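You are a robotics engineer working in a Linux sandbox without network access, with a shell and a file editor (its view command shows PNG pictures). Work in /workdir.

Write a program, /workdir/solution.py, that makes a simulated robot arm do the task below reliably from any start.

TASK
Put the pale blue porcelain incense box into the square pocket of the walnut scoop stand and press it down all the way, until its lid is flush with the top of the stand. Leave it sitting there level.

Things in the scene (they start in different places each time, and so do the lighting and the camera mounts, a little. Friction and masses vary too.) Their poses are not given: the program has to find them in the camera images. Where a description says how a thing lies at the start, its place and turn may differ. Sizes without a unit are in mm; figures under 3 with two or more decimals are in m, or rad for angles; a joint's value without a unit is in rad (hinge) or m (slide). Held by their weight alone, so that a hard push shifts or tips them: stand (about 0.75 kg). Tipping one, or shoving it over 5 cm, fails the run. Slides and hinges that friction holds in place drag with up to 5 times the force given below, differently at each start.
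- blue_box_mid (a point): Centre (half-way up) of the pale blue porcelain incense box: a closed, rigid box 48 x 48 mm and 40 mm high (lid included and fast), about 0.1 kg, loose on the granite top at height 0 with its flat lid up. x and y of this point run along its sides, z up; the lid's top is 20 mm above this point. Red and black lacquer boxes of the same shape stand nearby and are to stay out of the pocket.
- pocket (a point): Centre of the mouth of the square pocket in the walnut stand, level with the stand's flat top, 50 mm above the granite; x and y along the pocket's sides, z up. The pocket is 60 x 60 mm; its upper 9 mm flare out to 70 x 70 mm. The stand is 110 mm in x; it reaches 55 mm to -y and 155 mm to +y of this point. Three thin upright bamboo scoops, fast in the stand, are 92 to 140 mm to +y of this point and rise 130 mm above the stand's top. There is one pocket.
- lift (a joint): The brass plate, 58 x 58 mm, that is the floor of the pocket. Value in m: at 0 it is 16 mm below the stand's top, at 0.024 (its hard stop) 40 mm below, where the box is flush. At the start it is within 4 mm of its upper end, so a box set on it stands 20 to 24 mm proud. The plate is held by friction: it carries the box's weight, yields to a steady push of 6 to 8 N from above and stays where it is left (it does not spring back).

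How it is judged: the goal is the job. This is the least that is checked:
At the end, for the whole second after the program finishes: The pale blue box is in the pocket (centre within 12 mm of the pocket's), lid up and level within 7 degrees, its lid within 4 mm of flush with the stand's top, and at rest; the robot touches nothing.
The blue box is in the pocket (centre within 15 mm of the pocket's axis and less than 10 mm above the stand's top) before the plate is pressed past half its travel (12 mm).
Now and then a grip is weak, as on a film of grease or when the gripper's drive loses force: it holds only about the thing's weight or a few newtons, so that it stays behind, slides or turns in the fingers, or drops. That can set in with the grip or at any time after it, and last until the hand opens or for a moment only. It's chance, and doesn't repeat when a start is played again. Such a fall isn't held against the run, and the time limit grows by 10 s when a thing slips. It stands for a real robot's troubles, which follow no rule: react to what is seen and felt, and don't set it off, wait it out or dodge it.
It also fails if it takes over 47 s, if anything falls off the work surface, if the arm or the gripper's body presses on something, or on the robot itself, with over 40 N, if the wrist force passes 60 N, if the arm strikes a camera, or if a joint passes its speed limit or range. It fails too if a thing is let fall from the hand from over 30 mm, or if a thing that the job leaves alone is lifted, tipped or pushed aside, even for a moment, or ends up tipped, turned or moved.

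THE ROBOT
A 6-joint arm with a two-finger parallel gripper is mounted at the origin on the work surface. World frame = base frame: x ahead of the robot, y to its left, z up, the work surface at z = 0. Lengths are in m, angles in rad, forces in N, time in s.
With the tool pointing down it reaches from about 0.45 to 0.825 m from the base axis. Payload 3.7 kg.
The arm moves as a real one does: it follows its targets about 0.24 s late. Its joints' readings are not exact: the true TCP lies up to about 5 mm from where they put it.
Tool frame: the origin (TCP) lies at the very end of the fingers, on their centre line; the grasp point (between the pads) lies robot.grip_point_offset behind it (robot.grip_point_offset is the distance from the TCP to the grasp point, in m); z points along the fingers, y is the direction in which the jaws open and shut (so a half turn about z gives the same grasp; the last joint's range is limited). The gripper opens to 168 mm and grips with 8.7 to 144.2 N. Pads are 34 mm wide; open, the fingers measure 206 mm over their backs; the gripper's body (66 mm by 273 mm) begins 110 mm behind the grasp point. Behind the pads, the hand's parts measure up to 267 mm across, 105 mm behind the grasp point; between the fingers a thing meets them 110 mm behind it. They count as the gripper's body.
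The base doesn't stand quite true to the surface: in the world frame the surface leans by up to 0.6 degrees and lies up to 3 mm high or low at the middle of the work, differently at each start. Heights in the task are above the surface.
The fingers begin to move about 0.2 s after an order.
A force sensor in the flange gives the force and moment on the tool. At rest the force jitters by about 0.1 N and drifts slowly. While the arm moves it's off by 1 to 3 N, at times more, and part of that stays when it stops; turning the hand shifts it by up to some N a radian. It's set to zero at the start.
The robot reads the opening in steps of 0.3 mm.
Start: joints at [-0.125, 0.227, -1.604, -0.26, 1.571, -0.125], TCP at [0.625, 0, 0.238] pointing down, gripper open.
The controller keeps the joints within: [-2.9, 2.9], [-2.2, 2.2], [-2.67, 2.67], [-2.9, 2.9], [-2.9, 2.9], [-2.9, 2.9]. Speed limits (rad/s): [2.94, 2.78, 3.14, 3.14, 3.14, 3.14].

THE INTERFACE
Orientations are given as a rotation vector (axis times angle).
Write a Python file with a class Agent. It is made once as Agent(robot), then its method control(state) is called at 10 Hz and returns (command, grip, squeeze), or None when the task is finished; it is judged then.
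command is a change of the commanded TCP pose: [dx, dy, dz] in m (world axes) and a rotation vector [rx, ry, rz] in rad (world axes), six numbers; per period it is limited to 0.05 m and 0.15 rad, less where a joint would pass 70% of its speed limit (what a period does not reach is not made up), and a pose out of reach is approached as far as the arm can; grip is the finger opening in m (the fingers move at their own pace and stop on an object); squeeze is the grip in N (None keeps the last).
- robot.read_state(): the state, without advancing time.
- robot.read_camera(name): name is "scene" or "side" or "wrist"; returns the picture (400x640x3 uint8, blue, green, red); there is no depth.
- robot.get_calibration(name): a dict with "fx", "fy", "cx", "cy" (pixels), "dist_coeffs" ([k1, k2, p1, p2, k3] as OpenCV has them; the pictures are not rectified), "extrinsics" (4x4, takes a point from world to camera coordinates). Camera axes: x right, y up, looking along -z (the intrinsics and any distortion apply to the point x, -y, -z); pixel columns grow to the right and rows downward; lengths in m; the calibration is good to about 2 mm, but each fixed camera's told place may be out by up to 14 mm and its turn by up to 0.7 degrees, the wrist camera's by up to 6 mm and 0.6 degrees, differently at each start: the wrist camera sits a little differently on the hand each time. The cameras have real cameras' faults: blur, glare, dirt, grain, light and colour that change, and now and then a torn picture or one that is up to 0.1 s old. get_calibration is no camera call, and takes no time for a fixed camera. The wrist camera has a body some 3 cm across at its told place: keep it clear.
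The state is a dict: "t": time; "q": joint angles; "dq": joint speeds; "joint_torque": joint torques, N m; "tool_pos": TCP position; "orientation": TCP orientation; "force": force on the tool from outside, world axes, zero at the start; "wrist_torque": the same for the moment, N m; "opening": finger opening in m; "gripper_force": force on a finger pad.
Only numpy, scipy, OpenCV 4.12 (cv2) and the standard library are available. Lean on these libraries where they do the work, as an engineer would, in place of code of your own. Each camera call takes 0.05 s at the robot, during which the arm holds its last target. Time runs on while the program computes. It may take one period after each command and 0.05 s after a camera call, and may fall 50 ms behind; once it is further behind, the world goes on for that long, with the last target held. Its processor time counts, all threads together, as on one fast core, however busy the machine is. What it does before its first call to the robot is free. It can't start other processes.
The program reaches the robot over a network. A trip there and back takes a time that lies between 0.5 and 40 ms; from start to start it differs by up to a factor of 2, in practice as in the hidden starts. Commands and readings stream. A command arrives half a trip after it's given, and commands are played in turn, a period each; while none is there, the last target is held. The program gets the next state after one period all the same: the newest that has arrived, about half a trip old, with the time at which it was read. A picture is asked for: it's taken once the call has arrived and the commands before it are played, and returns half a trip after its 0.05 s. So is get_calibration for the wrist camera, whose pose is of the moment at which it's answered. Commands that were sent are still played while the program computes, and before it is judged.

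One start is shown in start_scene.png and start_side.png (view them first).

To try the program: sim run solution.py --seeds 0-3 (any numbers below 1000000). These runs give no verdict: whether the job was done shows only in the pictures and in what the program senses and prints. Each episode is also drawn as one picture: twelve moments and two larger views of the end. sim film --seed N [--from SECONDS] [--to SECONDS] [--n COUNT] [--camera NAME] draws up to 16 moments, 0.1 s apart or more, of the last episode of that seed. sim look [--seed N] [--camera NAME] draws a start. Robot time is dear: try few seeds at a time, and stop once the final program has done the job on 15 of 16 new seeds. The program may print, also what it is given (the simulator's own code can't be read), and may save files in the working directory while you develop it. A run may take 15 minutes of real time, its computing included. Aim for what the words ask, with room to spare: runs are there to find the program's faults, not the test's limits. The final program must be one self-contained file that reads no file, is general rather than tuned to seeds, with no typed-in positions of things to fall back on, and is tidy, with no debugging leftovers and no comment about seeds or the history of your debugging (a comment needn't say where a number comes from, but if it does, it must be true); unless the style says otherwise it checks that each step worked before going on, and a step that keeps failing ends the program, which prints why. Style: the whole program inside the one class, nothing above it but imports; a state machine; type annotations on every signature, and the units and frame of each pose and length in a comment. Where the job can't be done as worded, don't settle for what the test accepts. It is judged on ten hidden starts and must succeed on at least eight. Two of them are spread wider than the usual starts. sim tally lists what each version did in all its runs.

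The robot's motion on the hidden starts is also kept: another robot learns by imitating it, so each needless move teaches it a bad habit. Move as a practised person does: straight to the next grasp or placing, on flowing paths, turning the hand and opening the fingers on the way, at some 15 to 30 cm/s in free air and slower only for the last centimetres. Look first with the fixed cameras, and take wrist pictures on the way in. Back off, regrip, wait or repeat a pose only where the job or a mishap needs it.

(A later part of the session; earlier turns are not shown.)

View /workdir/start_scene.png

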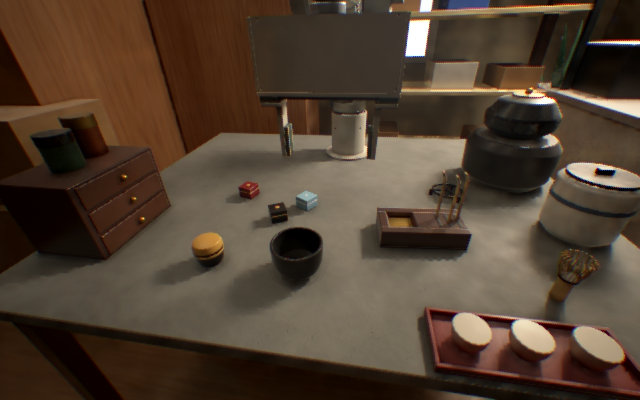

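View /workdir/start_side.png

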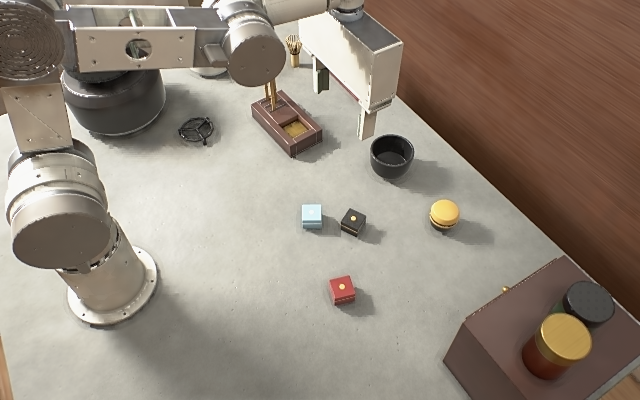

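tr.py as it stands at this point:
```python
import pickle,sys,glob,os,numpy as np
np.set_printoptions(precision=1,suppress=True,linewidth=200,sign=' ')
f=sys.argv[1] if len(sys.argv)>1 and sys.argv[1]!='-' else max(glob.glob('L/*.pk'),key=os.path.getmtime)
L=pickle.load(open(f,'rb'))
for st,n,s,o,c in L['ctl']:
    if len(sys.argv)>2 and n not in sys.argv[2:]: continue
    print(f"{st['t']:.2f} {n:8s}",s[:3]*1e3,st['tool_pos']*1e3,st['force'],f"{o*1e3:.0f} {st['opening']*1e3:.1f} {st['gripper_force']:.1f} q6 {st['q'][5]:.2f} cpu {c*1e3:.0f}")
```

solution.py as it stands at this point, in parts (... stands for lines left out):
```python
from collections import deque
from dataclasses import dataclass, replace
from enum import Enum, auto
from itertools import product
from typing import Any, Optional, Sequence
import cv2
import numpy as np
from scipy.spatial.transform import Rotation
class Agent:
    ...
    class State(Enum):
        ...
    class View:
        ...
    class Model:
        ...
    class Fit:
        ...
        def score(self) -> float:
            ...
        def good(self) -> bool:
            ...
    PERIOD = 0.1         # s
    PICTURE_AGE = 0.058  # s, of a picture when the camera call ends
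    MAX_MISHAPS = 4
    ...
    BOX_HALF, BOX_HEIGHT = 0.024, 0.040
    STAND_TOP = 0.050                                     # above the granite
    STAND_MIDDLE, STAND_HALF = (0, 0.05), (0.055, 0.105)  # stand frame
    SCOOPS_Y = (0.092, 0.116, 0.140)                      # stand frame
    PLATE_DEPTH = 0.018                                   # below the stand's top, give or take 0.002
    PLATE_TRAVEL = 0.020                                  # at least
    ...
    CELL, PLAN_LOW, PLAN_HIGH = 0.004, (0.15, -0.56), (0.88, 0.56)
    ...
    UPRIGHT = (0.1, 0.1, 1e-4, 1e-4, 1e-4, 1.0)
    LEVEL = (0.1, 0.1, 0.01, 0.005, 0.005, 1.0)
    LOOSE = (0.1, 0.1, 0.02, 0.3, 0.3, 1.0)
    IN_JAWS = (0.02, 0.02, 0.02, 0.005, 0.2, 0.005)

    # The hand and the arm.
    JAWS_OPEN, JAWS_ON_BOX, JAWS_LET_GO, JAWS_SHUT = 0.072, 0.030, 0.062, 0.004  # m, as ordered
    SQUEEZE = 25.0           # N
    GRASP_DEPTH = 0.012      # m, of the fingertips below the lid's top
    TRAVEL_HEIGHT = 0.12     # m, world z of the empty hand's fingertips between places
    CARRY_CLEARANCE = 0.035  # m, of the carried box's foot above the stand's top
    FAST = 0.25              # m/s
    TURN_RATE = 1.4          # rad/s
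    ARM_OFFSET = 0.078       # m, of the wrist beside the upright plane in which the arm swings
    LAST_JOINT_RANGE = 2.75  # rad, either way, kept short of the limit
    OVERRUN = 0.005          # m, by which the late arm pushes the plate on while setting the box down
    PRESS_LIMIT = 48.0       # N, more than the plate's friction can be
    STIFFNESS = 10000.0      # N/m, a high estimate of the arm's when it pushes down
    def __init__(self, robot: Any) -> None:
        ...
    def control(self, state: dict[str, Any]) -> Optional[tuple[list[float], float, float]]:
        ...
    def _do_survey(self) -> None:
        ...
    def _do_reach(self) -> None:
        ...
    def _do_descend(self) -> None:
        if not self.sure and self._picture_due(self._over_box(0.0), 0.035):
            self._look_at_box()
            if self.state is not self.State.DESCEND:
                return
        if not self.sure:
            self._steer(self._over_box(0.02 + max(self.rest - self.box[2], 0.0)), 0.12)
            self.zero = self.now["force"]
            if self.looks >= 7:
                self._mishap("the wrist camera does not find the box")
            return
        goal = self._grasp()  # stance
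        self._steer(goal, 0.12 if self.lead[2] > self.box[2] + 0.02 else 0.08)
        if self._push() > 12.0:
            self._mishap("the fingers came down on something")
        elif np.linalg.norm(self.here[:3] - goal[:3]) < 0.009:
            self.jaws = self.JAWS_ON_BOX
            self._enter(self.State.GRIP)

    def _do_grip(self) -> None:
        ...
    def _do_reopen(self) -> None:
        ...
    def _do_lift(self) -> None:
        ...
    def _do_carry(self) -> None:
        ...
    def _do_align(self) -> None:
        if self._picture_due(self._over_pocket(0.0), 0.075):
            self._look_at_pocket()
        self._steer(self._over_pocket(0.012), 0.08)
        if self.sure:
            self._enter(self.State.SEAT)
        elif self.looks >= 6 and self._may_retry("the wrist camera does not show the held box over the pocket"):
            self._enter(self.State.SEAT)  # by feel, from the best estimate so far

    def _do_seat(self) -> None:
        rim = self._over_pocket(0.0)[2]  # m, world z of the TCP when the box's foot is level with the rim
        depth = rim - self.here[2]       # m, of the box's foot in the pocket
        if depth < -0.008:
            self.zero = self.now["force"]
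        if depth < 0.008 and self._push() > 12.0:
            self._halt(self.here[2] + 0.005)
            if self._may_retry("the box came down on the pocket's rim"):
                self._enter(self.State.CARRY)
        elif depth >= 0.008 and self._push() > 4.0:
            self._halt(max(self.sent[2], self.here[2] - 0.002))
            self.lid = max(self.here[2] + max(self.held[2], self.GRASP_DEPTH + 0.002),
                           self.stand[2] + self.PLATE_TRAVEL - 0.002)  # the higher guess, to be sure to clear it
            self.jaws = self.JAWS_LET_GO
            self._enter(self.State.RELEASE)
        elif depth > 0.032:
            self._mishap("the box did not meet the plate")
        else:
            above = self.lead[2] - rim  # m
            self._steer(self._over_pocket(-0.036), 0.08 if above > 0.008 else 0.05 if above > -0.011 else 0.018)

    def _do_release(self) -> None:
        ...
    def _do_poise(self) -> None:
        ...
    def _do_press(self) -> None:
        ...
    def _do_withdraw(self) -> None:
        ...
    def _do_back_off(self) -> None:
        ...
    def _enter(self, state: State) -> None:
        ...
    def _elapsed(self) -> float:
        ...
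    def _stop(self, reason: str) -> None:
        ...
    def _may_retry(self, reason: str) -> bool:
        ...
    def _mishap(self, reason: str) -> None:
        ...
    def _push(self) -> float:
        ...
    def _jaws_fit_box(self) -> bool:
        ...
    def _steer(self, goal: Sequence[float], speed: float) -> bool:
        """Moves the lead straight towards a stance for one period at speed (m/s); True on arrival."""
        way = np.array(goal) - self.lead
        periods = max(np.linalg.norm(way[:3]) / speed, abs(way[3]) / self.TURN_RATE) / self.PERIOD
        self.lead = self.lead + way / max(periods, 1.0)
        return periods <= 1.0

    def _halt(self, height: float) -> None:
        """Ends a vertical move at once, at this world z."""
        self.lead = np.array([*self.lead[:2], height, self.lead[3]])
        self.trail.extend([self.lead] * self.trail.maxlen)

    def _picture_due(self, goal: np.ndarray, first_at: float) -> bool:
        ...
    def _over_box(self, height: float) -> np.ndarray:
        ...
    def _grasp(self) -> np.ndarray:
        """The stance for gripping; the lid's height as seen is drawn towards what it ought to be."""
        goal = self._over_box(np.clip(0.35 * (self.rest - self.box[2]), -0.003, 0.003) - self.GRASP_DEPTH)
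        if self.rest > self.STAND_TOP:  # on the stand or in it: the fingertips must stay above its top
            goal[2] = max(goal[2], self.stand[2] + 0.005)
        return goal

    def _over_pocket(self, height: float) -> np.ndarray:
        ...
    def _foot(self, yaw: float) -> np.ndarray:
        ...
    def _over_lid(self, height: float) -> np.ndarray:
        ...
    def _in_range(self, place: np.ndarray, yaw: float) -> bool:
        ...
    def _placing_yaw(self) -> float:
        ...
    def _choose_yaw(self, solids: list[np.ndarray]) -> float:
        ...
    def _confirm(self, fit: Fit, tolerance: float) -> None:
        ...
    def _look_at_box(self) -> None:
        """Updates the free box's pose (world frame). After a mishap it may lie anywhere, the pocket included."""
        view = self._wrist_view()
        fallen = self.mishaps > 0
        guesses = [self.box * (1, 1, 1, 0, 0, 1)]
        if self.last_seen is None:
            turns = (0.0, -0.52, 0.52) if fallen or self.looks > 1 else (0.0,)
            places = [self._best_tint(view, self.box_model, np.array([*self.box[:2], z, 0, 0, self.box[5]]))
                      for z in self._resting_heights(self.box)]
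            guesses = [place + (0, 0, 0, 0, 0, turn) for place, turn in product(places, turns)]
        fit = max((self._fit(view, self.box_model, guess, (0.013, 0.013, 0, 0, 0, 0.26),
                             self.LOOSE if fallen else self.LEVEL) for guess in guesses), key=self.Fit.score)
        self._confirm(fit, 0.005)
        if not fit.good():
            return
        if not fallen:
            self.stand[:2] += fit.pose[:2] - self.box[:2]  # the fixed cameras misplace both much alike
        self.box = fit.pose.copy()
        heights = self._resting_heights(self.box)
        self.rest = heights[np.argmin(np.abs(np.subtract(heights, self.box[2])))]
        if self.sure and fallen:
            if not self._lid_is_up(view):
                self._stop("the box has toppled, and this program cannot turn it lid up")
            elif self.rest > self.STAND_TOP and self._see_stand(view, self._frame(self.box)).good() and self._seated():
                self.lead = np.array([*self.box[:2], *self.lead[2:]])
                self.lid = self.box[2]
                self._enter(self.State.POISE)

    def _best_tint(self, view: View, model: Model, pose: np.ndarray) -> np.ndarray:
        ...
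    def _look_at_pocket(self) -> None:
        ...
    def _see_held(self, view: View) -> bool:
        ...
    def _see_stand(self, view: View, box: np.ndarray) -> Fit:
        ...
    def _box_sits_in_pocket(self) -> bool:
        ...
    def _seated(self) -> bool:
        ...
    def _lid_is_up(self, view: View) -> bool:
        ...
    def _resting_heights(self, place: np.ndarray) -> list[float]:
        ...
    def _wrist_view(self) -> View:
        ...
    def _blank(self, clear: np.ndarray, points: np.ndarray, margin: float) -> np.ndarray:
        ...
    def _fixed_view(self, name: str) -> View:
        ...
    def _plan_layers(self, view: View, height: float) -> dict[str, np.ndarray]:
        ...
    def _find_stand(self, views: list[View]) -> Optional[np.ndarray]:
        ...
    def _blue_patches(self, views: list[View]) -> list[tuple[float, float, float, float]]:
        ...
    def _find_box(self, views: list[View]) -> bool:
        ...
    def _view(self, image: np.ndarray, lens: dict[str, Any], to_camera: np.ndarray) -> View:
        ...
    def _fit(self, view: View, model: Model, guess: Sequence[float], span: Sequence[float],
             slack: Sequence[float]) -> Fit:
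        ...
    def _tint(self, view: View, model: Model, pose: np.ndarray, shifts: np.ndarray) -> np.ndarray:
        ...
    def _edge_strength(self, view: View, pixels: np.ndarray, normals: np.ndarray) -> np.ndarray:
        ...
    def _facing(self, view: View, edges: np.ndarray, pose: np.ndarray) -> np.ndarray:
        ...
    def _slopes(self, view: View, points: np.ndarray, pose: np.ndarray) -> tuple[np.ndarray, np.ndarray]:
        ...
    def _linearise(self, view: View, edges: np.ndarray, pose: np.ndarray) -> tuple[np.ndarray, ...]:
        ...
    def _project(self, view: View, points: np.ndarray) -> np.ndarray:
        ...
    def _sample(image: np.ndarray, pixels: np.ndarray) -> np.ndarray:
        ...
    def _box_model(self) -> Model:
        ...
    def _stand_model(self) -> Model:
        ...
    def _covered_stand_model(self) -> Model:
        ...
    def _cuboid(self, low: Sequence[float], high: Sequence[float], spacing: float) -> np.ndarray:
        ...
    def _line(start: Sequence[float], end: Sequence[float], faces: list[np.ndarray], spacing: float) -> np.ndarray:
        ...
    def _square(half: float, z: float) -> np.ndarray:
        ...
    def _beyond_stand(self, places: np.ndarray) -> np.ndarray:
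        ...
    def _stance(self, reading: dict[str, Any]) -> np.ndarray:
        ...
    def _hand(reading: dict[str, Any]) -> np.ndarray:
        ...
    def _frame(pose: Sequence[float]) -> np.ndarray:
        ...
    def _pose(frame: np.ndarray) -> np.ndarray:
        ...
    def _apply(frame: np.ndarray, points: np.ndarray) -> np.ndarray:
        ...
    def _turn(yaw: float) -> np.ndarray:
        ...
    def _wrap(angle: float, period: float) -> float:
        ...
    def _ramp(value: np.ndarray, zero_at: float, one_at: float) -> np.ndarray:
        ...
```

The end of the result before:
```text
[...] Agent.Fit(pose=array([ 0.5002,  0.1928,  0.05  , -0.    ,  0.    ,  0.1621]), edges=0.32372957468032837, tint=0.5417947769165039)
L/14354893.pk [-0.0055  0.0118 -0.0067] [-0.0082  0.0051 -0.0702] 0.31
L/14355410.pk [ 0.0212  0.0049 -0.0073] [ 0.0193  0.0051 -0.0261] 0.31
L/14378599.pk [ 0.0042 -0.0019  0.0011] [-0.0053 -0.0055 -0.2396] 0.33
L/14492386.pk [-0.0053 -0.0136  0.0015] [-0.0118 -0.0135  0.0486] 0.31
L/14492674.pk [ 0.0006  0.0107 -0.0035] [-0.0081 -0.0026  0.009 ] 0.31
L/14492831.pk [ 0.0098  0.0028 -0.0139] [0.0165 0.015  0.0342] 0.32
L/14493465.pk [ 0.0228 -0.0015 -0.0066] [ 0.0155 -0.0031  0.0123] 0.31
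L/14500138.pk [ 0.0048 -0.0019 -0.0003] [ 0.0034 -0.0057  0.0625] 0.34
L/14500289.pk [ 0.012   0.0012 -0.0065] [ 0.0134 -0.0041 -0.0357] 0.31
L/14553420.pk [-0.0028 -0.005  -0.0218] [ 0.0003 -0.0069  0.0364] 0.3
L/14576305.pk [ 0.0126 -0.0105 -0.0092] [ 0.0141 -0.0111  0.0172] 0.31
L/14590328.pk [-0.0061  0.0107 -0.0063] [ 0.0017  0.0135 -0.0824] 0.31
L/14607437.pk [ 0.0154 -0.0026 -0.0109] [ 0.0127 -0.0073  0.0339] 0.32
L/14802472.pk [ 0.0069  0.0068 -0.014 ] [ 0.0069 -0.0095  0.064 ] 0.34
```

```bash
cd /workdir; cat solution.py wrap.py > dev.py; sim run dev.py --seeds 103
cat > inj2.py <<'E'

_W = Agent
class Agent(_W):
    k = 0
    def inject(s, st, out):
        if s.k == 0 and s.state.name == 'SEAT': s.k = 1; s.stand[1] -= 0.02; print('INJECT offset')
        return out
E
cat solution.py wrap.py inj2.py > inj_r.py; sim run inj_r.py --seeds 10
inj(){ sed "s/COND/$2/" inj.py | cat solution.py wrap.py - > inj_$1.py; sim run inj_$1.py --seeds $1; }
inj 12 "d<0.33"; inj 14 "n=='ALIGN' and d<0.035"
```

```text
seed 103: ran (13.67 s, 0.37 s of it while the program computed)
  peaks (forces smoothed over 0.04 s; joint_speed as a share of its limit): {'wrist_N': 27.36, 'joint_speed': 0.43}
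  printed:
    0.03 REACH [ 0.6248  0.      0.238  -0.    ] [ 0.4842  0.0374  0.04   -0.      0.      1.4866] [ 0.5066  0.2073  0.05   -0.      0.      0.1816]
          box [ 0.4909  0.0284  0.039  -0.0005  0.0014  1.5443] 0.78 0.60
          box [0.4911 0.0279 0.0381 0.0001 0.0002 1.5516] 0.81 0.61
          held [-0.0019 -0.0037  0.0044 -0.0008 -0.026   0.0017] 0.90 0.62
    3.42 LIFT [0.4919 0.0279 0.0282 1.5516]
          held [-0.0012 -0.0037  0.0066  0.0006 -0.0223  0.0026] 0.85 0.62
          stand [ 0.5128  0.2259  0.0504 -0.0001 -0.0005  0.1705] 0.44 0.00
          stand [ 0.5106  0.239   0.0502  0.0005 -0.0009  0.171 ] 0.46 0.64
          held [-0.0003 -0.0037  0.0017  0.0011  0.0204  0.0024] 0.87 0.71
          stand [ 0.5093  0.2367  0.0519 -0.0007  0.0004  0.1699] 0.66 0.53
          stand [ 0.5094  0.2368  0.0519 -0.0005  0.0004  0.1701] 0.68 0.53
    5.79 SEAT [0.5077 0.2287 0.0926 1.7424]
    7.04 RELEASE [0.5063 0.2376 0.067  1.7384] push 11.2
          box [ 0.5096  0.2393  0.0692 -0.0184  0.0603  1.7412] 0.93 0.69
    8.43 PRESS [0.5056 0.2371 0.094  1.7382]
    11.63 WITHDRAW [0.5077 0.2378 0.0508 1.7384] push 18.9
    Done: the box is in the pocket, pressed 19 mm down to the stop.
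    LOG L/14933267.pk
seed 103 drawn, picture: /workdir/pics/film_43_103.png
1 run
seed 10: ran (16.64 s, 0.47 s of it while the program computed)
  peaks (forces smoothed over 0.04 s; joint_speed as a share of its limit): {'wrist_N': 29.23, 'joint_speed': 0.18}
  printed:
    0.03 REACH [ 0.6246  0.0001  0.238  -0.    ] [ 0.5547 -0.2005  0.04   -0.      0.     -0.0356] [ 0.5569  0.1548  0.05    0.      0.     -0.1736]
          box [ 0.556  -0.2118  0.0367  0.0013  0.0023 -0.059 ] 0.72 0.57
          box [ 0.5573 -0.2116  0.0411 -0.0004 -0.001  -0.0055] 0.75 0.57
          held [-0.0016  0.0044  0.0096  0.0009 -0.0176  0.0004] 0.76 0.58
    3.34 LIFT [ 0.5582 -0.2118  0.0301 -0.0055]
    3.9 s: the box slipped out of the fingers; trying again.
    4.74 REACH [ 0.5581 -0.2119  0.1194 -0.0055] [ 0.5539 -0.1947  0.04    0.      0.     -0.0225] [ 0.5595  0.1437  0.05    0.      0.     -0.1736]
          box [ 0.5534 -0.206   0.0342 -0.0508  0.089   0.0005] 0.84 0.57
          box [ 0.5556 -0.206   0.0422  0.1089 -0.0528 -0.0207] 0.80 0.57
          box [ 0.5538 -0.2059  0.0356 -0.0395  0.052  -0.0147] 0.85 0.57
          held [-0.0014  0.0029  0.0085 -0.0014  0.0345 -0.0018] 0.86 0.57
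    6.97 LIFT [ 0.5548 -0.2062  0.0266 -0.0147]
          held [ 0.0007  0.0043  0.013  -0.      0.0336 -0.0003] 0.87 0.74
          held [0.0005 0.0043 0.0132 0.0005 0.02   0.0016] 0.91 0.75
          stand [ 0.5592  0.1352  0.0537 -0.0003  0.0008 -0.1823] 0.67 0.53
          stand [ 0.5592  0.1352  0.0538 -0.0005  0.0007 -0.1826] 0.67 0.66
    9.35 SEAT [0.5624 0.128  0.1121 1.3226]
    INJECT offset
    10.61 RELEASE [0.564  0.1254 0.0608 1.39  ] push 8.6
          box [0.5612 0.1251 0.071  0.0257 0.0184 1.3848] 0.93 0.72
    12.00 PRESS [0.5637 0.1212 0.0877 1.3888]
    14.60 WITHDRAW [0.5661 0.1215 0.0551 1.3887] push 20.9
    Done: the box is in the pocket, pressed 19 mm down to the stop.
    LOG L/14952791.pk
seed 10 drawn, picture: /workdir/pics/film_44_10.png
1 run
seed 12: ran (9.39 s, 0.33 s of it while the program computed)
  peaks (forces smoothed over 0.04 s; joint_speed as a share of its limit): {'wrist_N': 10.13, 'joint_speed': 0.42}
  printed:
    0.03 REACH [0.6246 0.0001 0.238  0.    ] [ 0.4095 -0.1474  0.04    0.      0.      1.0661] [ 0.6039  0.2449  0.05   -0.     -0.     -0.1713]
          box [ 0.4118 -0.1548  0.0441 -0.0012  0.0012  1.0806] 0.74 0.61
          box [ 0.4123 -0.1556  0.0438 -0.001  -0.      1.0845] 0.84 0.61
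          held [-0.0027 -0.0004  0.009   0.     -0.0163  0.0001] 0.81 0.60
    3.56 LIFT [ 0.4133 -0.1559  0.0319  1.0845]
    INJECT 5.05 [ 0.4715 -0.0381  0.1178  1.1794] 0.3063204207034613
    5.7 s: the box slipped out of the fingers; trying again.
    6.45 REACH [0.5674 0.1576 0.1207 1.3342] [ 0.4531  0.0623  0.04   -0.     -0.      1.3563] [ 0.6067  0.2367  0.05   -0.     -0.     -0.1713]
    Giving up: the box has toppled, and this program cannot turn it lid up.
    LOG L/14964654.pk
seed 12 drawn, picture: /workdir/pics/film_45_12.png
1 run
seed 14: ran (15.01 s, 0.68 s of it while the program computed)
  peaks (forces smoothed over 0.04 s; joint_speed as a share of its limit): {'wrist_N': 29.37, 'joint_speed': 0.45}
  printed:
    0.02 REACH [ 0.6248  0.      0.2383 -0.    ] [ 0.5254 -0.2277  0.04    0.      0.      1.1154] [ 0.6351  0.1706  0.05   -0.     -0.      0.2178]
          box [ 0.5269 -0.2342  0.0405 -0.0006  0.0001  1.135 ] 0.78 0.60
          box [ 0.527  -0.2361  0.0399 -0.0006 -0.0001  1.1506] 0.82 0.60
          held [-0.0019 -0.0019  0.0095 -0.0005 -0.0202  0.0014] 0.88 0.60
    3.50 LIFT [ 0.5276 -0.2363  0.0289  1.1506]
          held [ 0.0005 -0.0018  0.013   0.0003  0.0267  0.0024] 0.88 0.72
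          stand [ 0.6442  0.1708  0.0532  0.0006 -0.0007  0.1637] 0.56 0.52
          stand [ 0.6442  0.1709  0.0531  0.0001 -0.0006  0.1621] 0.55 0.64
    INJECT 6.125 [0.6302 0.1508 0.1111 1.7679] 0.024572646001446378
          held [ 0.0002 -0.0019  0.0124 -0.0001  0.0043  0.0009] 0.87 0.72
          stand [ 0.6447  0.1731  0.0534  0.0003 -0.0002  0.1673] 0.68 0.51
          stand [ 0.6447  0.173   0.0536  0.0003 -0.0002  0.1673] 0.68 0.62
    6.33 SEAT [0.6348 0.1594 0.1085 1.774 ]
    6.9 s: the box slipped out of the fingers; trying again.
    7.97 REACH [0.6442 0.1729 0.1175 1.7371] [ 0.6572  0.1692  0.081   0.     -0.      1.7355] [ 0.6447  0.1731  0.0534  0.0003 -0.0002  0.1673]
          box [ 0.6495  0.1718  0.0738 -0.0205  0.0185  1.7444] 0.94 0.69
          box [ 0.6496  0.1717  0.0735 -0.0187  0.0179  1.7435] 0.94 0.69
          box [ 0.6499  0.1718  0.0734 -0.0118  0.0177  1.7465] 0.94 0.70
          stand [ 0.6436  0.1717  0.0542  0.0002 -0.0001  0.1709] 0.73 0.52
          stand [ 0.6435  0.1717  0.0542  0.0003 -0.0002  0.1705] 0.73 0.45
          box [ 0.6496  0.172   0.0734 -0.0199  0.023   1.7478] 0.94 0.70
    9.47 PRESS [0.6506 0.1712 0.0984 1.7388]
    12.97 WITHDRAW [0.6517 0.1721 0.0532 1.7389] push 21.4
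    Done: the box is in the pocket, pressed 20 mm down to the stop.
    LOG L/14982592.pk
seed 14 drawn, picture: /workdir/pics/film_46_14.png
1 run
```

```bash
cd /workdir; python3 fits.py 1.25 L/14933267.pk L/14964654.pk L/14952791.pk; python3 tr.py L/14933267.pk LIFT CARRY ALIGN | cut -c1-120;  python3 tr.py L/14952791.pk SEAT RELEASE
```

View /workdir/m.png

```text
3.42 LIFT     [ 491.1   27.9   33.4] [ 491.9   27.9   28.2] [-3.4  2.4  6.3] 30 47.7 25.0 q6 -1.65 cpu 23
3.62 LIFT     [ 491.1   27.9   46.7] [ 492.    27.9   28.2] [-4.   2.3  8.8] 30 47.7 25.0 q6 -1.65 cpu 0
3.73 LIFT     [ 491.1   27.9   66.7] [ 491.5   27.9   28.2] [-0.1  1.7  1.8] 30 47.7 25.0 q6 -1.65 cpu 0
3.83 LIFT     [ 491.1   27.9   86.7] [ 488.8   28.2   29.8] [-2.1  2.4 -3.6] 30 47.7 25.0 q6 -1.65 cpu 0
3.92 CARRY    [ 491.1   27.9  102.2] [ 488.6   28.2   39. ] [-0.8  1.4 -3.2] 30 47.7 25.0 q6 -1.65 cpu 0
4.03 CARRY    [ 492.    36.2  111. ] [ 489.7   28.1   54.6] [-1.9  1.3 -3.6] 30 47.7 25.0 q6 -1.65 cpu 0
4.12 CARRY    [ 493.8   52.8  113.2] [ 491.2   27.9   73.3] [-0.7  1.9 -0.4] 30 47.7 25.0 q6 -1.65 cpu 0
4.22 CARRY    [ 496.5   77.6  113.2] [ 492.6   28.3   90.7] [-1.1  1.   1. ] 30 47.7 25.0 q6 -1.65 cpu 0
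4.33 CARRY    [ 499.3  102.5  113.2] [ 493.8   32.9  103.6] [-1.8 -0.2  0. ] 30 47.7 25.0 q6 -1.65 cpu 0
4.42 CARRY    [ 502.   127.3  113.2] [ 495.1   44.7  110.3] [-1.2  0.   0.1] 30 47.7 25.0 q6 -1.64 cpu 0
4.53 CARRY    [ 504.7  152.2  113.2] [ 496.7   63.5  112.8] [-1.3  0.1 -1.2] 30 47.7 25.0 q6 -1.62 cpu 0
4.62 ALIGN    [ 507.3  175.7  113.2] [ 498.8   85.9  113.7] [-1.1  2.1 -1.3] 30 47.7 25.0 q6 -1.60 cpu 0
4.72 ALIGN    [ 508.9  191.   110.5] [ 501.2  109.8  113.9] [-1.9  0.9 -1.7] 30 47.7 25.0 q6 -1.59 cpu 0
4.83 ALIGN    [ 509.5  200.4  106.8] [ 503.8  134.1  114. ] [-1.3  1.6 -0.8] 30 47.7 25.0 q6 -1.57 cpu 92
5.09 ALIGN    [ 509.2  205.3  102.1] [ 507.5  182.2  110.9] [-1.8  2.9 -1.3] 30 47.7 25.0 q6 -1.54 cpu 0
5.19 ALIGN    [ 508.7  212.6   99. ] [ 508.2  187.8  110.3] [-1.6  1.2 -0.5] 30 48.0 8.3 q6 -1.53 cpu 0
5.29 ALIGN    [ 508.2  220.    95.8] [ 509.8  193.8  109.4] [-1.   1.2 -0.2] 30 47.7 25.0 q6 -1.52 cpu 0
5.39 ALIGN    [ 507.7  227.4   92.7] [ 509.8  200.3  105.7] [-1.8  1.8 -0.8] 30 47.7 25.0 q6 -1.51 cpu 0
5.49 ALIGN    [ 507.3  233.6   90.1] [ 509.   207.3  101.5] [-1.3  1.8 -1.2] 30 47.7 25.0 q6 -1.50 cpu 1
5.59 ALIGN    [ 507.1  237.4   88.5] [ 508.6  214.7   98.2] [-1.2  1.5 -1.3] 30 47.7 25.0 q6 -1.49 cpu 0
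5.69 ALIGN    [ 507.   238.8   87.9] [ 508.2  222.1   95.3] [-2.2  2.  -1. ] 30 47.7 25.0 q6 -1.47 cpu 0
9.35 SEAT     [ 563.1  143.4  104.1] [ 562.4  128.   112.1] [ 0.6 -0.4 -1.7] 30 48.0 25.0 q6 -1.23 cpu 82
9.61 SEAT     [ 563.3  140.6   96.6] [ 563.   140.1  110.2] [ 0.6 -1.1 -1.5] 30 48.0 25.0 q6 -1.27 cpu 0
9.71 SEAT     [ 563.3  137.4   89.3] [ 563.3  142.3  109.2] [-0.  -1.7 -0.7] 30 48.0 25.0 q6 -1.28 cpu 0
9.81 SEAT     [ 563.4  134.3   81.9] [ 564.8  142.8  107.6] [ 0.5 -1.5  0.5] 30 48.0 25.0 q6 -1.28 cpu 0
9.91 SEAT     [ 563.4  131.6   75.4] [ 564.6  141.8  101.9] [ 0.9 -1.6 -0.3] 30 48.0 25.0 q6 -1.28 cpu 0
10.01 SEAT     [ 563.4  129.2   69.9] [ 563.9  139.3   94.3] [-0.1 -1.3 -1.1] 30 48.0 25.0 q6 -1.29 cpu 0
10.11 SEAT     [ 563.4  127.3   65.3] [ 563.7  136.2   86.8] [ 0.1 -2.7 -1.1] 30 48.0 25.0 q6 -1.29 cpu 0
10.21 SEAT     [ 563.4  125.3   60.7] [ 563.7  133.3   80.2] [ 0.5 -1.4 -1. ] 30 48.0 25.0 q6 -1.29 cpu 0
10.31 SEAT     [ 563.4  123.8   57.1] [ 563.8  130.8   74.3] [ 0.5 -1.7 -1.1] 30 48.0 25.0 q6 -1.30 cpu 0
10.41 SEAT     [ 563.5  122.7   54.4] [ 563.9  128.7   69.3] [ 1.  -1.6 -1.3] 30 48.0 25.0 q6 -1.30 cpu 0
10.51 SEAT     [ 563.5  122.    52.8] [ 564.2  127.1   65. ] [ 2.3  1.   1.2] 30 48.0 25.0 q6 -1.30 cpu 0
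10.61 RELEASE  [ 563.5  121.3   58.8] [ 564.   125.4   60.8] [-2.3 -2.   7.6] 62 48.0 25.0 q6 -1.31 cpu 0
10.71 RELEASE  [ 563.5  121.3   58.8] [ 565.1  124.9   58.7] [  0.1   2.4  11.3] 62 48.0 25.0 q6 -1.31 cpu 0
10.81 RELEASE  [ 563.5  121.3   58.8] [ 565.1  123.9   57.2] [  1.9   2.4  10.5] 62 48.0 25.0 q6 -1.31 cpu 0
```

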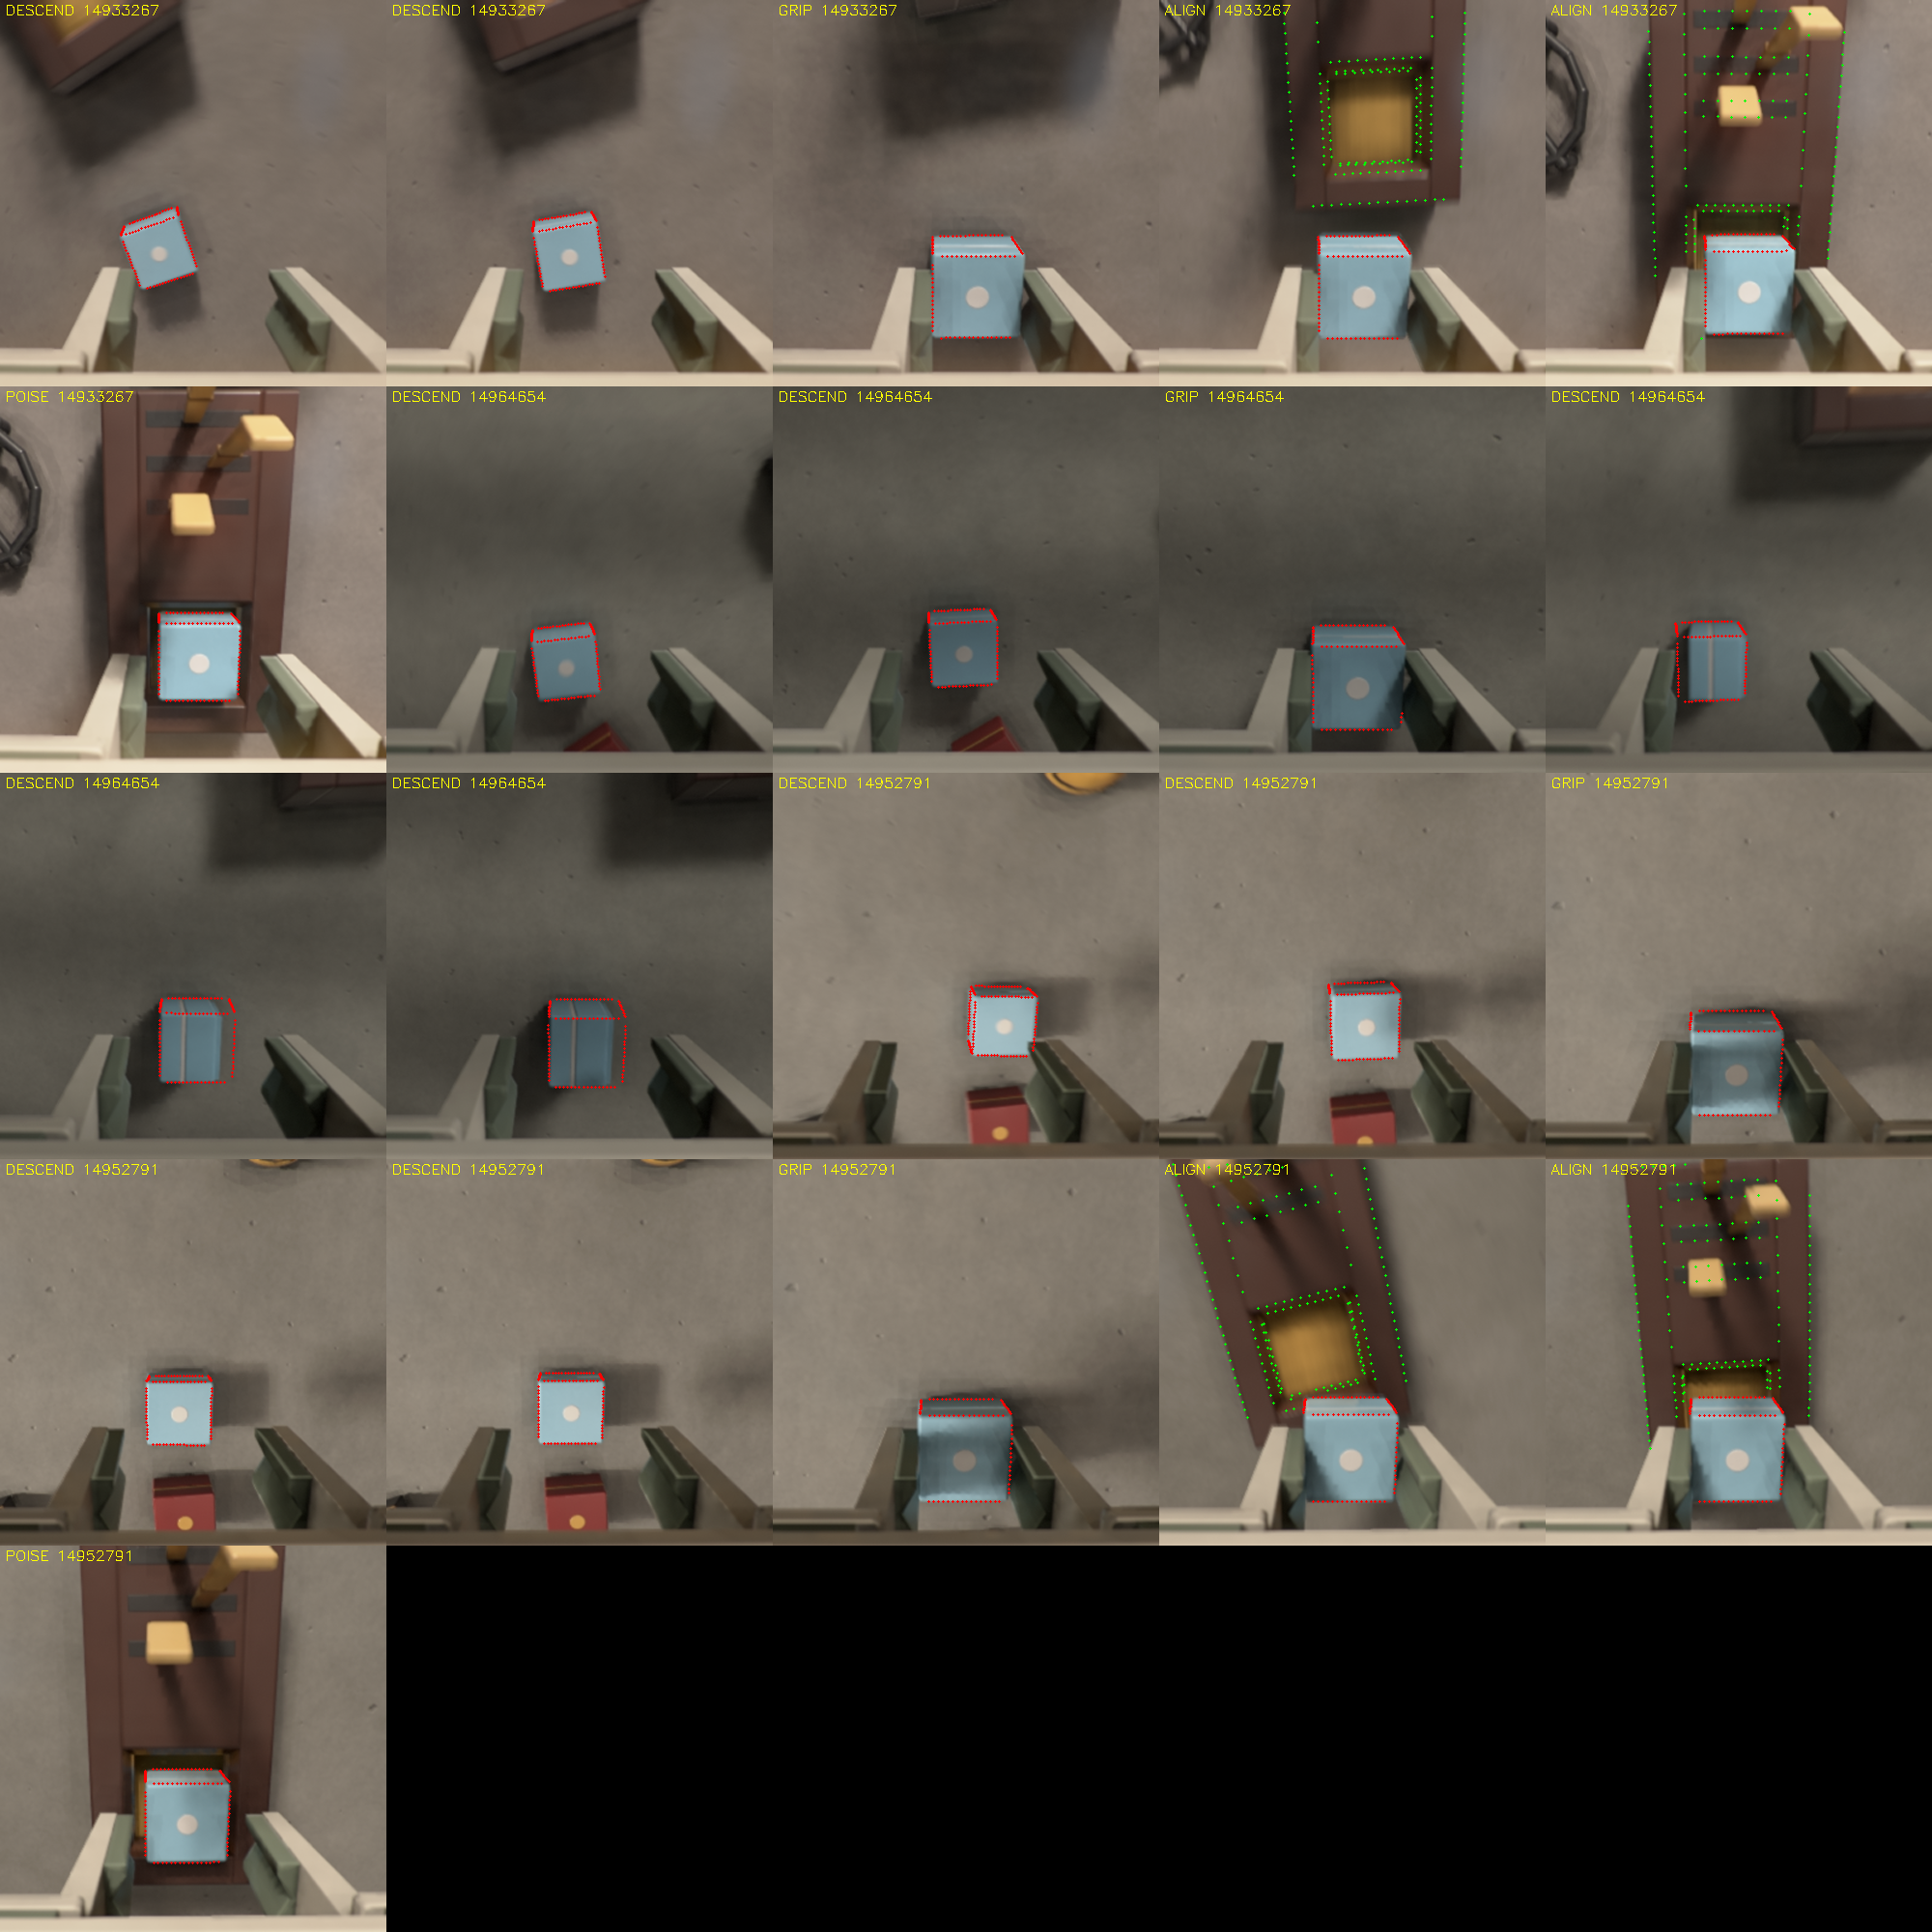

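```bash
cd /workdir; python3 - <<'E'
s=open('solution.py').read()
def rep(a,b):
    global s
    assert s.count(a)==1,(s.count(a),a)
    s=s.replace(a,b)
rep("GRASP_DEPTH = 0.012  ","GRASP_DEPTH = 0.013  ")
rep("self.GRASP_DEPTH + 0.002)","self.GRASP_DEPTH)")
rep("    def _halt(",'''    def _sink(self, goal: np.ndarray, speed: float) -> None:
        """Lowers the lead towards a stance at speed (m/s), making up any sideways error at once."""
        drop = np.clip(self.lead[2] - goal[2], -speed * self.PERIOD, speed * self.PERIOD)  # m
        self._steer([*goal[:2], self.lead[2], goal[3]], 0.15)
        self.lead = self.lead - (0, 0, drop, 0)

    def _halt(''')
rep("self._steer(self._over_box(0.02 + max","self._sink(self._over_box(0.02 + max")
rep("self._steer(goal, 0.12 if self.lead[2]","self._sink(goal, 0.12 if self.lead[2]")
rep("self._steer(self._over_pocket(0.012), 0.08)","self._sink(self._over_pocket(0.012), 0.06)")
rep("self._steer(self._over_pocket(-0.036), 0.08 if above > 0.008 else 0.05 if above > -0.011 else 0.018)","self._sink(self._over_pocket(-0.036), 0.08 if above > 0.008 else 0.05 if above > -0.007 else 0.018)")
rep("if depth < 0.008 and self._push() > 12.0","if depth < 0.006 and self._push() > 12.0")
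rep("depth >= 0.008 and","depth >= 0.006 and")
rep("""        fit = max((self._fit(view, self.box_model, guess, (0.013, 0.013, 0, 0, 0, 0.26),
                             self.LOOSE if fallen else self.LEVEL) for guess in guesses), key=self.Fit.score)
""","""        slack = self.LOOSE if max(self._resting_heights(self.box)) > self.STAND_TOP else self.LEVEL
        fit = max((self._fit(view, self.box_model, guess, (0.013, 0.013, 0, 0, 0, 0.26), slack) for guess in guesses),
                  key=self.Fit.score)
""")
open('solution.py','w').write(s)
E
awk 'length>120' solution.py; cat solution.py wrap.py inj2.py > inj_r.py; sim run inj_r.py --seeds 15; python3 tr.py - SEAT CARRY ALIGN RELEASE | tail -48 | cut -c1-110
```

```text
seed 15: ran (14.17 s, 0.57 s of it while the program computed)
  peaks (forces smoothed over 0.04 s; joint_speed as a share of its limit): {'wrist_N': 26.11, 'joint_speed': 0.37}
  printed:
    0.03 REACH [ 0.6248  0.      0.2383 -0.    ] [ 0.5789 -0.0367  0.04    0.     -0.      0.6003] [ 0.5792  0.1348  0.05   -0.     -0.     -0.2353]
          box [ 0.5719 -0.0362  0.0257  0.0005  0.0024  0.5891] 0.83 0.52
          box [ 0.5756 -0.0312  0.038   0.0009  0.0023  0.5214] 0.84 0.54
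          box [ 0.5764 -0.0316  0.0392  0.0008  0.0023  0.5207] 0.84 0.54
          held [0.0003 0.0055 0.0136 0.0006 0.0239 0.    ] 0.84 0.55
    3.05 LIFT [ 0.5771 -0.0317  0.0275  0.5207]
          held [ 0.0011  0.0056  0.016  -0.0003  0.0251 -0.0006] 0.84 0.72
          stand [ 0.5775  0.1422  0.0538  0.0006 -0.0001 -0.2016] 0.41 0.48
          stand [ 0.5773  0.1416  0.0536  0.0005  0.0001 -0.2016] 0.43 0.65
          held [ 0.0006  0.0054  0.014  -0.0001  0.0209  0.001 ] 0.85 0.71
          stand [ 0.5764  0.1411  0.0569  0.0005 -0.0002 -0.2219] 0.62 0.49
          stand [ 0.5763  0.1412  0.0569  0.0005 -0.     -0.2228] 0.61 0.62
    4.72 SEAT [0.5814 0.1251 0.1115 1.2595]
    INJECT offset
    5.7 s: the box came down on the pocket's rim; trying again.
          held [ 0.0009  0.0053  0.0145 -0.0005  0.0417 -0.0016] 0.88 0.74
          stand [ 0.5739  0.1309  0.0571  0.0014  0.0001 -0.2386] 0.69 0.45
          stand [ 0.5739  0.1309  0.0571  0.0014  0.0001 -0.2383] 0.69 0.57
          held [ 0.0008  0.0053  0.014  -0.0007  0.0434 -0.0009] 0.86 0.73
          stand [ 0.5733  0.1309  0.0597  0.0011 -0.0002 -0.238 ] 0.63 0.61
    6.25 SEAT [0.5834 0.1201 0.0971 1.3478]
    7.92 RELEASE [0.5801 0.1307 0.061  1.3331] push 10.9
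          box [ 0.5747  0.1334  0.0752 -0.01    0.0238  1.3304] 0.92 0.69
    9.32 PRESS [0.5786 0.1305 0.09   1.3331]
    12.12 WITHDRAW [0.5808 0.1309 0.0521 1.3333] push 19.1
    Done: the box is in the pocket, pressed 19 mm down to the stop.
    LOG L/15044340.pk
seed 15 drawn, picture: /workdir/pics/film_47_15.png
1 run
3.55 CARRY    [576.4 -31.6 101.8] [574.1 -31.1  38.5] [-1.9  0.7 -2.7] 30 47.7 25.0 q6 -0.71 cpu 0
3.65 CARRY    [576.7 -23.2 110.5] [575.3 -31.3  54.4] [-2.2  1.2 -1.6] 30 47.7 25.0 q6 -0.71 cpu 0
3.75 CARRY    [577.3  -6.6 112.5] [576.5 -31.6  73. ] [-1.9  0.1 -0.1] 30 47.7 25.0 q6 -0.71 cpu 0
3.85 CARRY    [ 578.1   18.4  112.5] [577.5 -30.9  90.2] [-1.5 -0.5 -0.8] 30 47.7 25.0 q6 -0.71 cpu 0
3.95 CARRY    [ 578.9   43.4  112.5] [578.1 -26.  102.7] [-1.2 -1.9  1. ] 30 47.7 25.0 q6 -0.73 cpu 0
4.05 CARRY    [ 579.8   68.4  112.5] [578.4 -14.1 109.2] [-1.4 -2.5  0.4] 30 47.7 25.0 q6 -0.77 cpu 1
4.15 CARRY    [ 580.6   93.4  112.5] [ 578.6    4.6  111.5] [-1.4 -1.3 -0.1] 30 47.7 25.0 q6 -0.82 cpu 0
4.25 ALIGN    [ 581.4  117.   112.5] [ 579.3   27.2  112.7] [-1.1 -0.6 -1.3] 30 47.7 25.0 q6 -0.89 cpu 0
4.35 ALIGN    [ 581.9  132.3  110.5] [ 580.3   51.3  113.6] [-1.8 -1.2 -0.1] 30 47.7 25.0 q6 -0.96 cpu 1
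4.45 ALIGN    [ 582.4  139.7  106.5] [ 581.    75.8  113.7] [-1.2 -0.7 -0.8] 30 47.7 25.0 q6 -1.04 cpu 93
4.72 SEAT     [ 582.2  140.   100.5] [ 581.4  125.1  111.5] [-1.7  1.4 -0.9] 30 47.7 25.0 q6 -1.18 cpu 78
4.98 SEAT     [ 582.1  135.3   93.9] [ 582.2  135.8  107.9] [-2.7 -0.4 -1. ] 30 47.7 25.0 q6 -1.23 cpu 0
5.08 SEAT     [ 581.7  128.6   86.5] [ 582.6  137.8  106.5] [-2.5 -1.2  0.4] 30 47.7 25.0 q6 -1.24 cpu 0
5.18 SEAT     [ 581.7  121.9   79.5] [ 583.9  138.5  104.3] [-1.2 -0.8  0.6] 30 47.7 25.0 q6 -1.24 cpu 0
5.28 SEAT     [ 581.7  120.2   73.5] [ 583.1  136.9   98.4] [-2.3  0.3  0.2] 30 47.7 25.0 q6 -1.25 cpu 0
5.38 SEAT     [ 581.7  120.2   69.6] [ 582.2  132.1   91. ] [-2.4 -0.8  0.1] 30 47.7 25.0 q6 -1.26 cpu 0
5.48 SEAT     [ 581.7  120.2   66.7] [ 582.   126.3   84.1] [-2.7 -0.9  0.1] 30 47.7 25.0 q6 -1.27 cpu 0
5.58 SEAT     [ 581.7  120.2   64.9] [ 582.1  122.7   78.1] [-1.3  3.   4. ] 30 47.7 25.0 q6 -1.27 cpu 0
5.68 CARRY    [ 581.7  120.2   79.9] [ 583.7  122.1   74.9] [-5.9  4.6 23.7] 30 47.7 25.0 q6 -1.27 cpu 0
5.78 CARRY    [ 581.7  120.2   88.2] [ 583.4  121.9   71.4] [-2.1  1.9  1.1] 30 48.0 25.0 q6 -1.27 cpu 1
5.88 ALIGN    [ 581.7  120.2   99. ] [ 581.1  120.9   67.9] [-0.3  1.  -0.1] 30 48.0 25.0 q6 -1.28 cpu 0
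5.98 ALIGN    [ 580.9  123.6  107.7] [ 579.5  120.    71.5] [-2.8 -0.6 -3.3] 30 48.0 25.0 q6 -1.28 cpu 91
6.25 SEAT     [ 579.9  127.1  106.1] [ 583.4  120.1   97.1] [-1.4 -0.4  1.1] 30 48.0 25.0 q6 -1.28 cpu 93
6.53 SEAT     [ 578.9  130.5   99.5] [ 581.5  122.   105.1] [-2.  -0.8 -0.4] 30 48.0 25.0 q6 -1.27 cpu 0
6.62 SEAT     [ 578.7  130.5   92.1] [ 581.5  123.3  107. ] [-2.2 -0.8 -0. ] 30 48.0 25.0 q6 -1.27 cpu 0
6.72 SEAT     [ 578.7  130.5   85.1] [ 581.2  125.4  106.8] [-2.2 -1.1  0.6] 30 48.0 25.0 q6 -1.26 cpu 0
6.83 SEAT     [ 578.7  130.5   79.1] [ 581.   128.1  103.7] [-2.   0.1  0.9] 30 48.0 25.0 q6 -1.25 cpu 1
6.92 SEAT     [ 578.7  130.5   74.1] [ 579.7  129.7   96.8] [-1.9 -0.  -0.5] 30 48.0 25.0 q6 -1.25 cpu 0
7.03 SEAT     [ 578.7  130.5   70.2] [ 578.8  130.2   89.3] [-3.  -0.4  0.2] 30 48.0 25.0 q6 -1.24 cpu 1
7.12 SEAT     [ 578.7  130.5   67.3] [ 578.6  130.2   82.9] [-2.  -0.3 -0.9] 30 48.0 25.0 q6 -1.24 cpu 1
7.22 SEAT     [ 578.7  130.5   65.5] [ 578.6  130.3   77.6] [-2.1 -0.9 -0.3] 30 48.0 25.0 q6 -1.24 cpu 0
7.33 SEAT     [ 578.7  130.5   63.7] [ 578.7  130.3   73.4] [-2.6 -0.6 -0.6] 30 48.0 25.0 q6 -1.24 cpu 0
7.42 SEAT     [ 578.7  130.5   61.9] [ 578.8  130.4   70. ] [-2.4 -0.4 -0.9] 30 48.0 25.0 q6 -1.24 cpu 0
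7.53 SEAT     [ 578.7  130.5   60.1] [ 578.8  130.5   67.5] [-2.6 -0.   0. ] 30 48.0 25.0 q6 -1.24 cpu 0
7.62 SEAT     [ 578.7  130.5   58.3] [ 579.   130.5   65.6] [-2.1 -0.4  0.1] 30 48.0 25.0 q6 -1.24 cpu 0
7.72 SEAT     [ 578.7  130.5   56.5] [ 579.   130.5   63.7] [-2.6 -0.4 -0.4] 30 48.0 25.0 q6 -1.24 cpu 0
7.83 SEAT     [ 578.7  130.5   54.7] [ 579.   130.5   61.8] [-2.3 -0.7 -0. ] 30 48.0 25.0 q6 -1.24 cpu 1
7.92 RELEASE  [ 578.7  130.5   59. ] [ 580.1  130.7   61. ] [-3.7 -1.  11.1] 62 48.0 25.0 q6 -1.24 cpu 0
8.03 RELEASE  [ 578.7  130.5   59. ] [ 580.4  130.7   59.7] [-4.5 -0.8 10.9] 62 48.0 25.0 q6 -1.24 cpu 0
8.12 RELEASE  [ 578.7  130.5   59. ] [ 580.4  130.7   58.5] [-0.3 -0.5  9.8] 62 48.0 25.0 q6 -1.24 cpu 0
```

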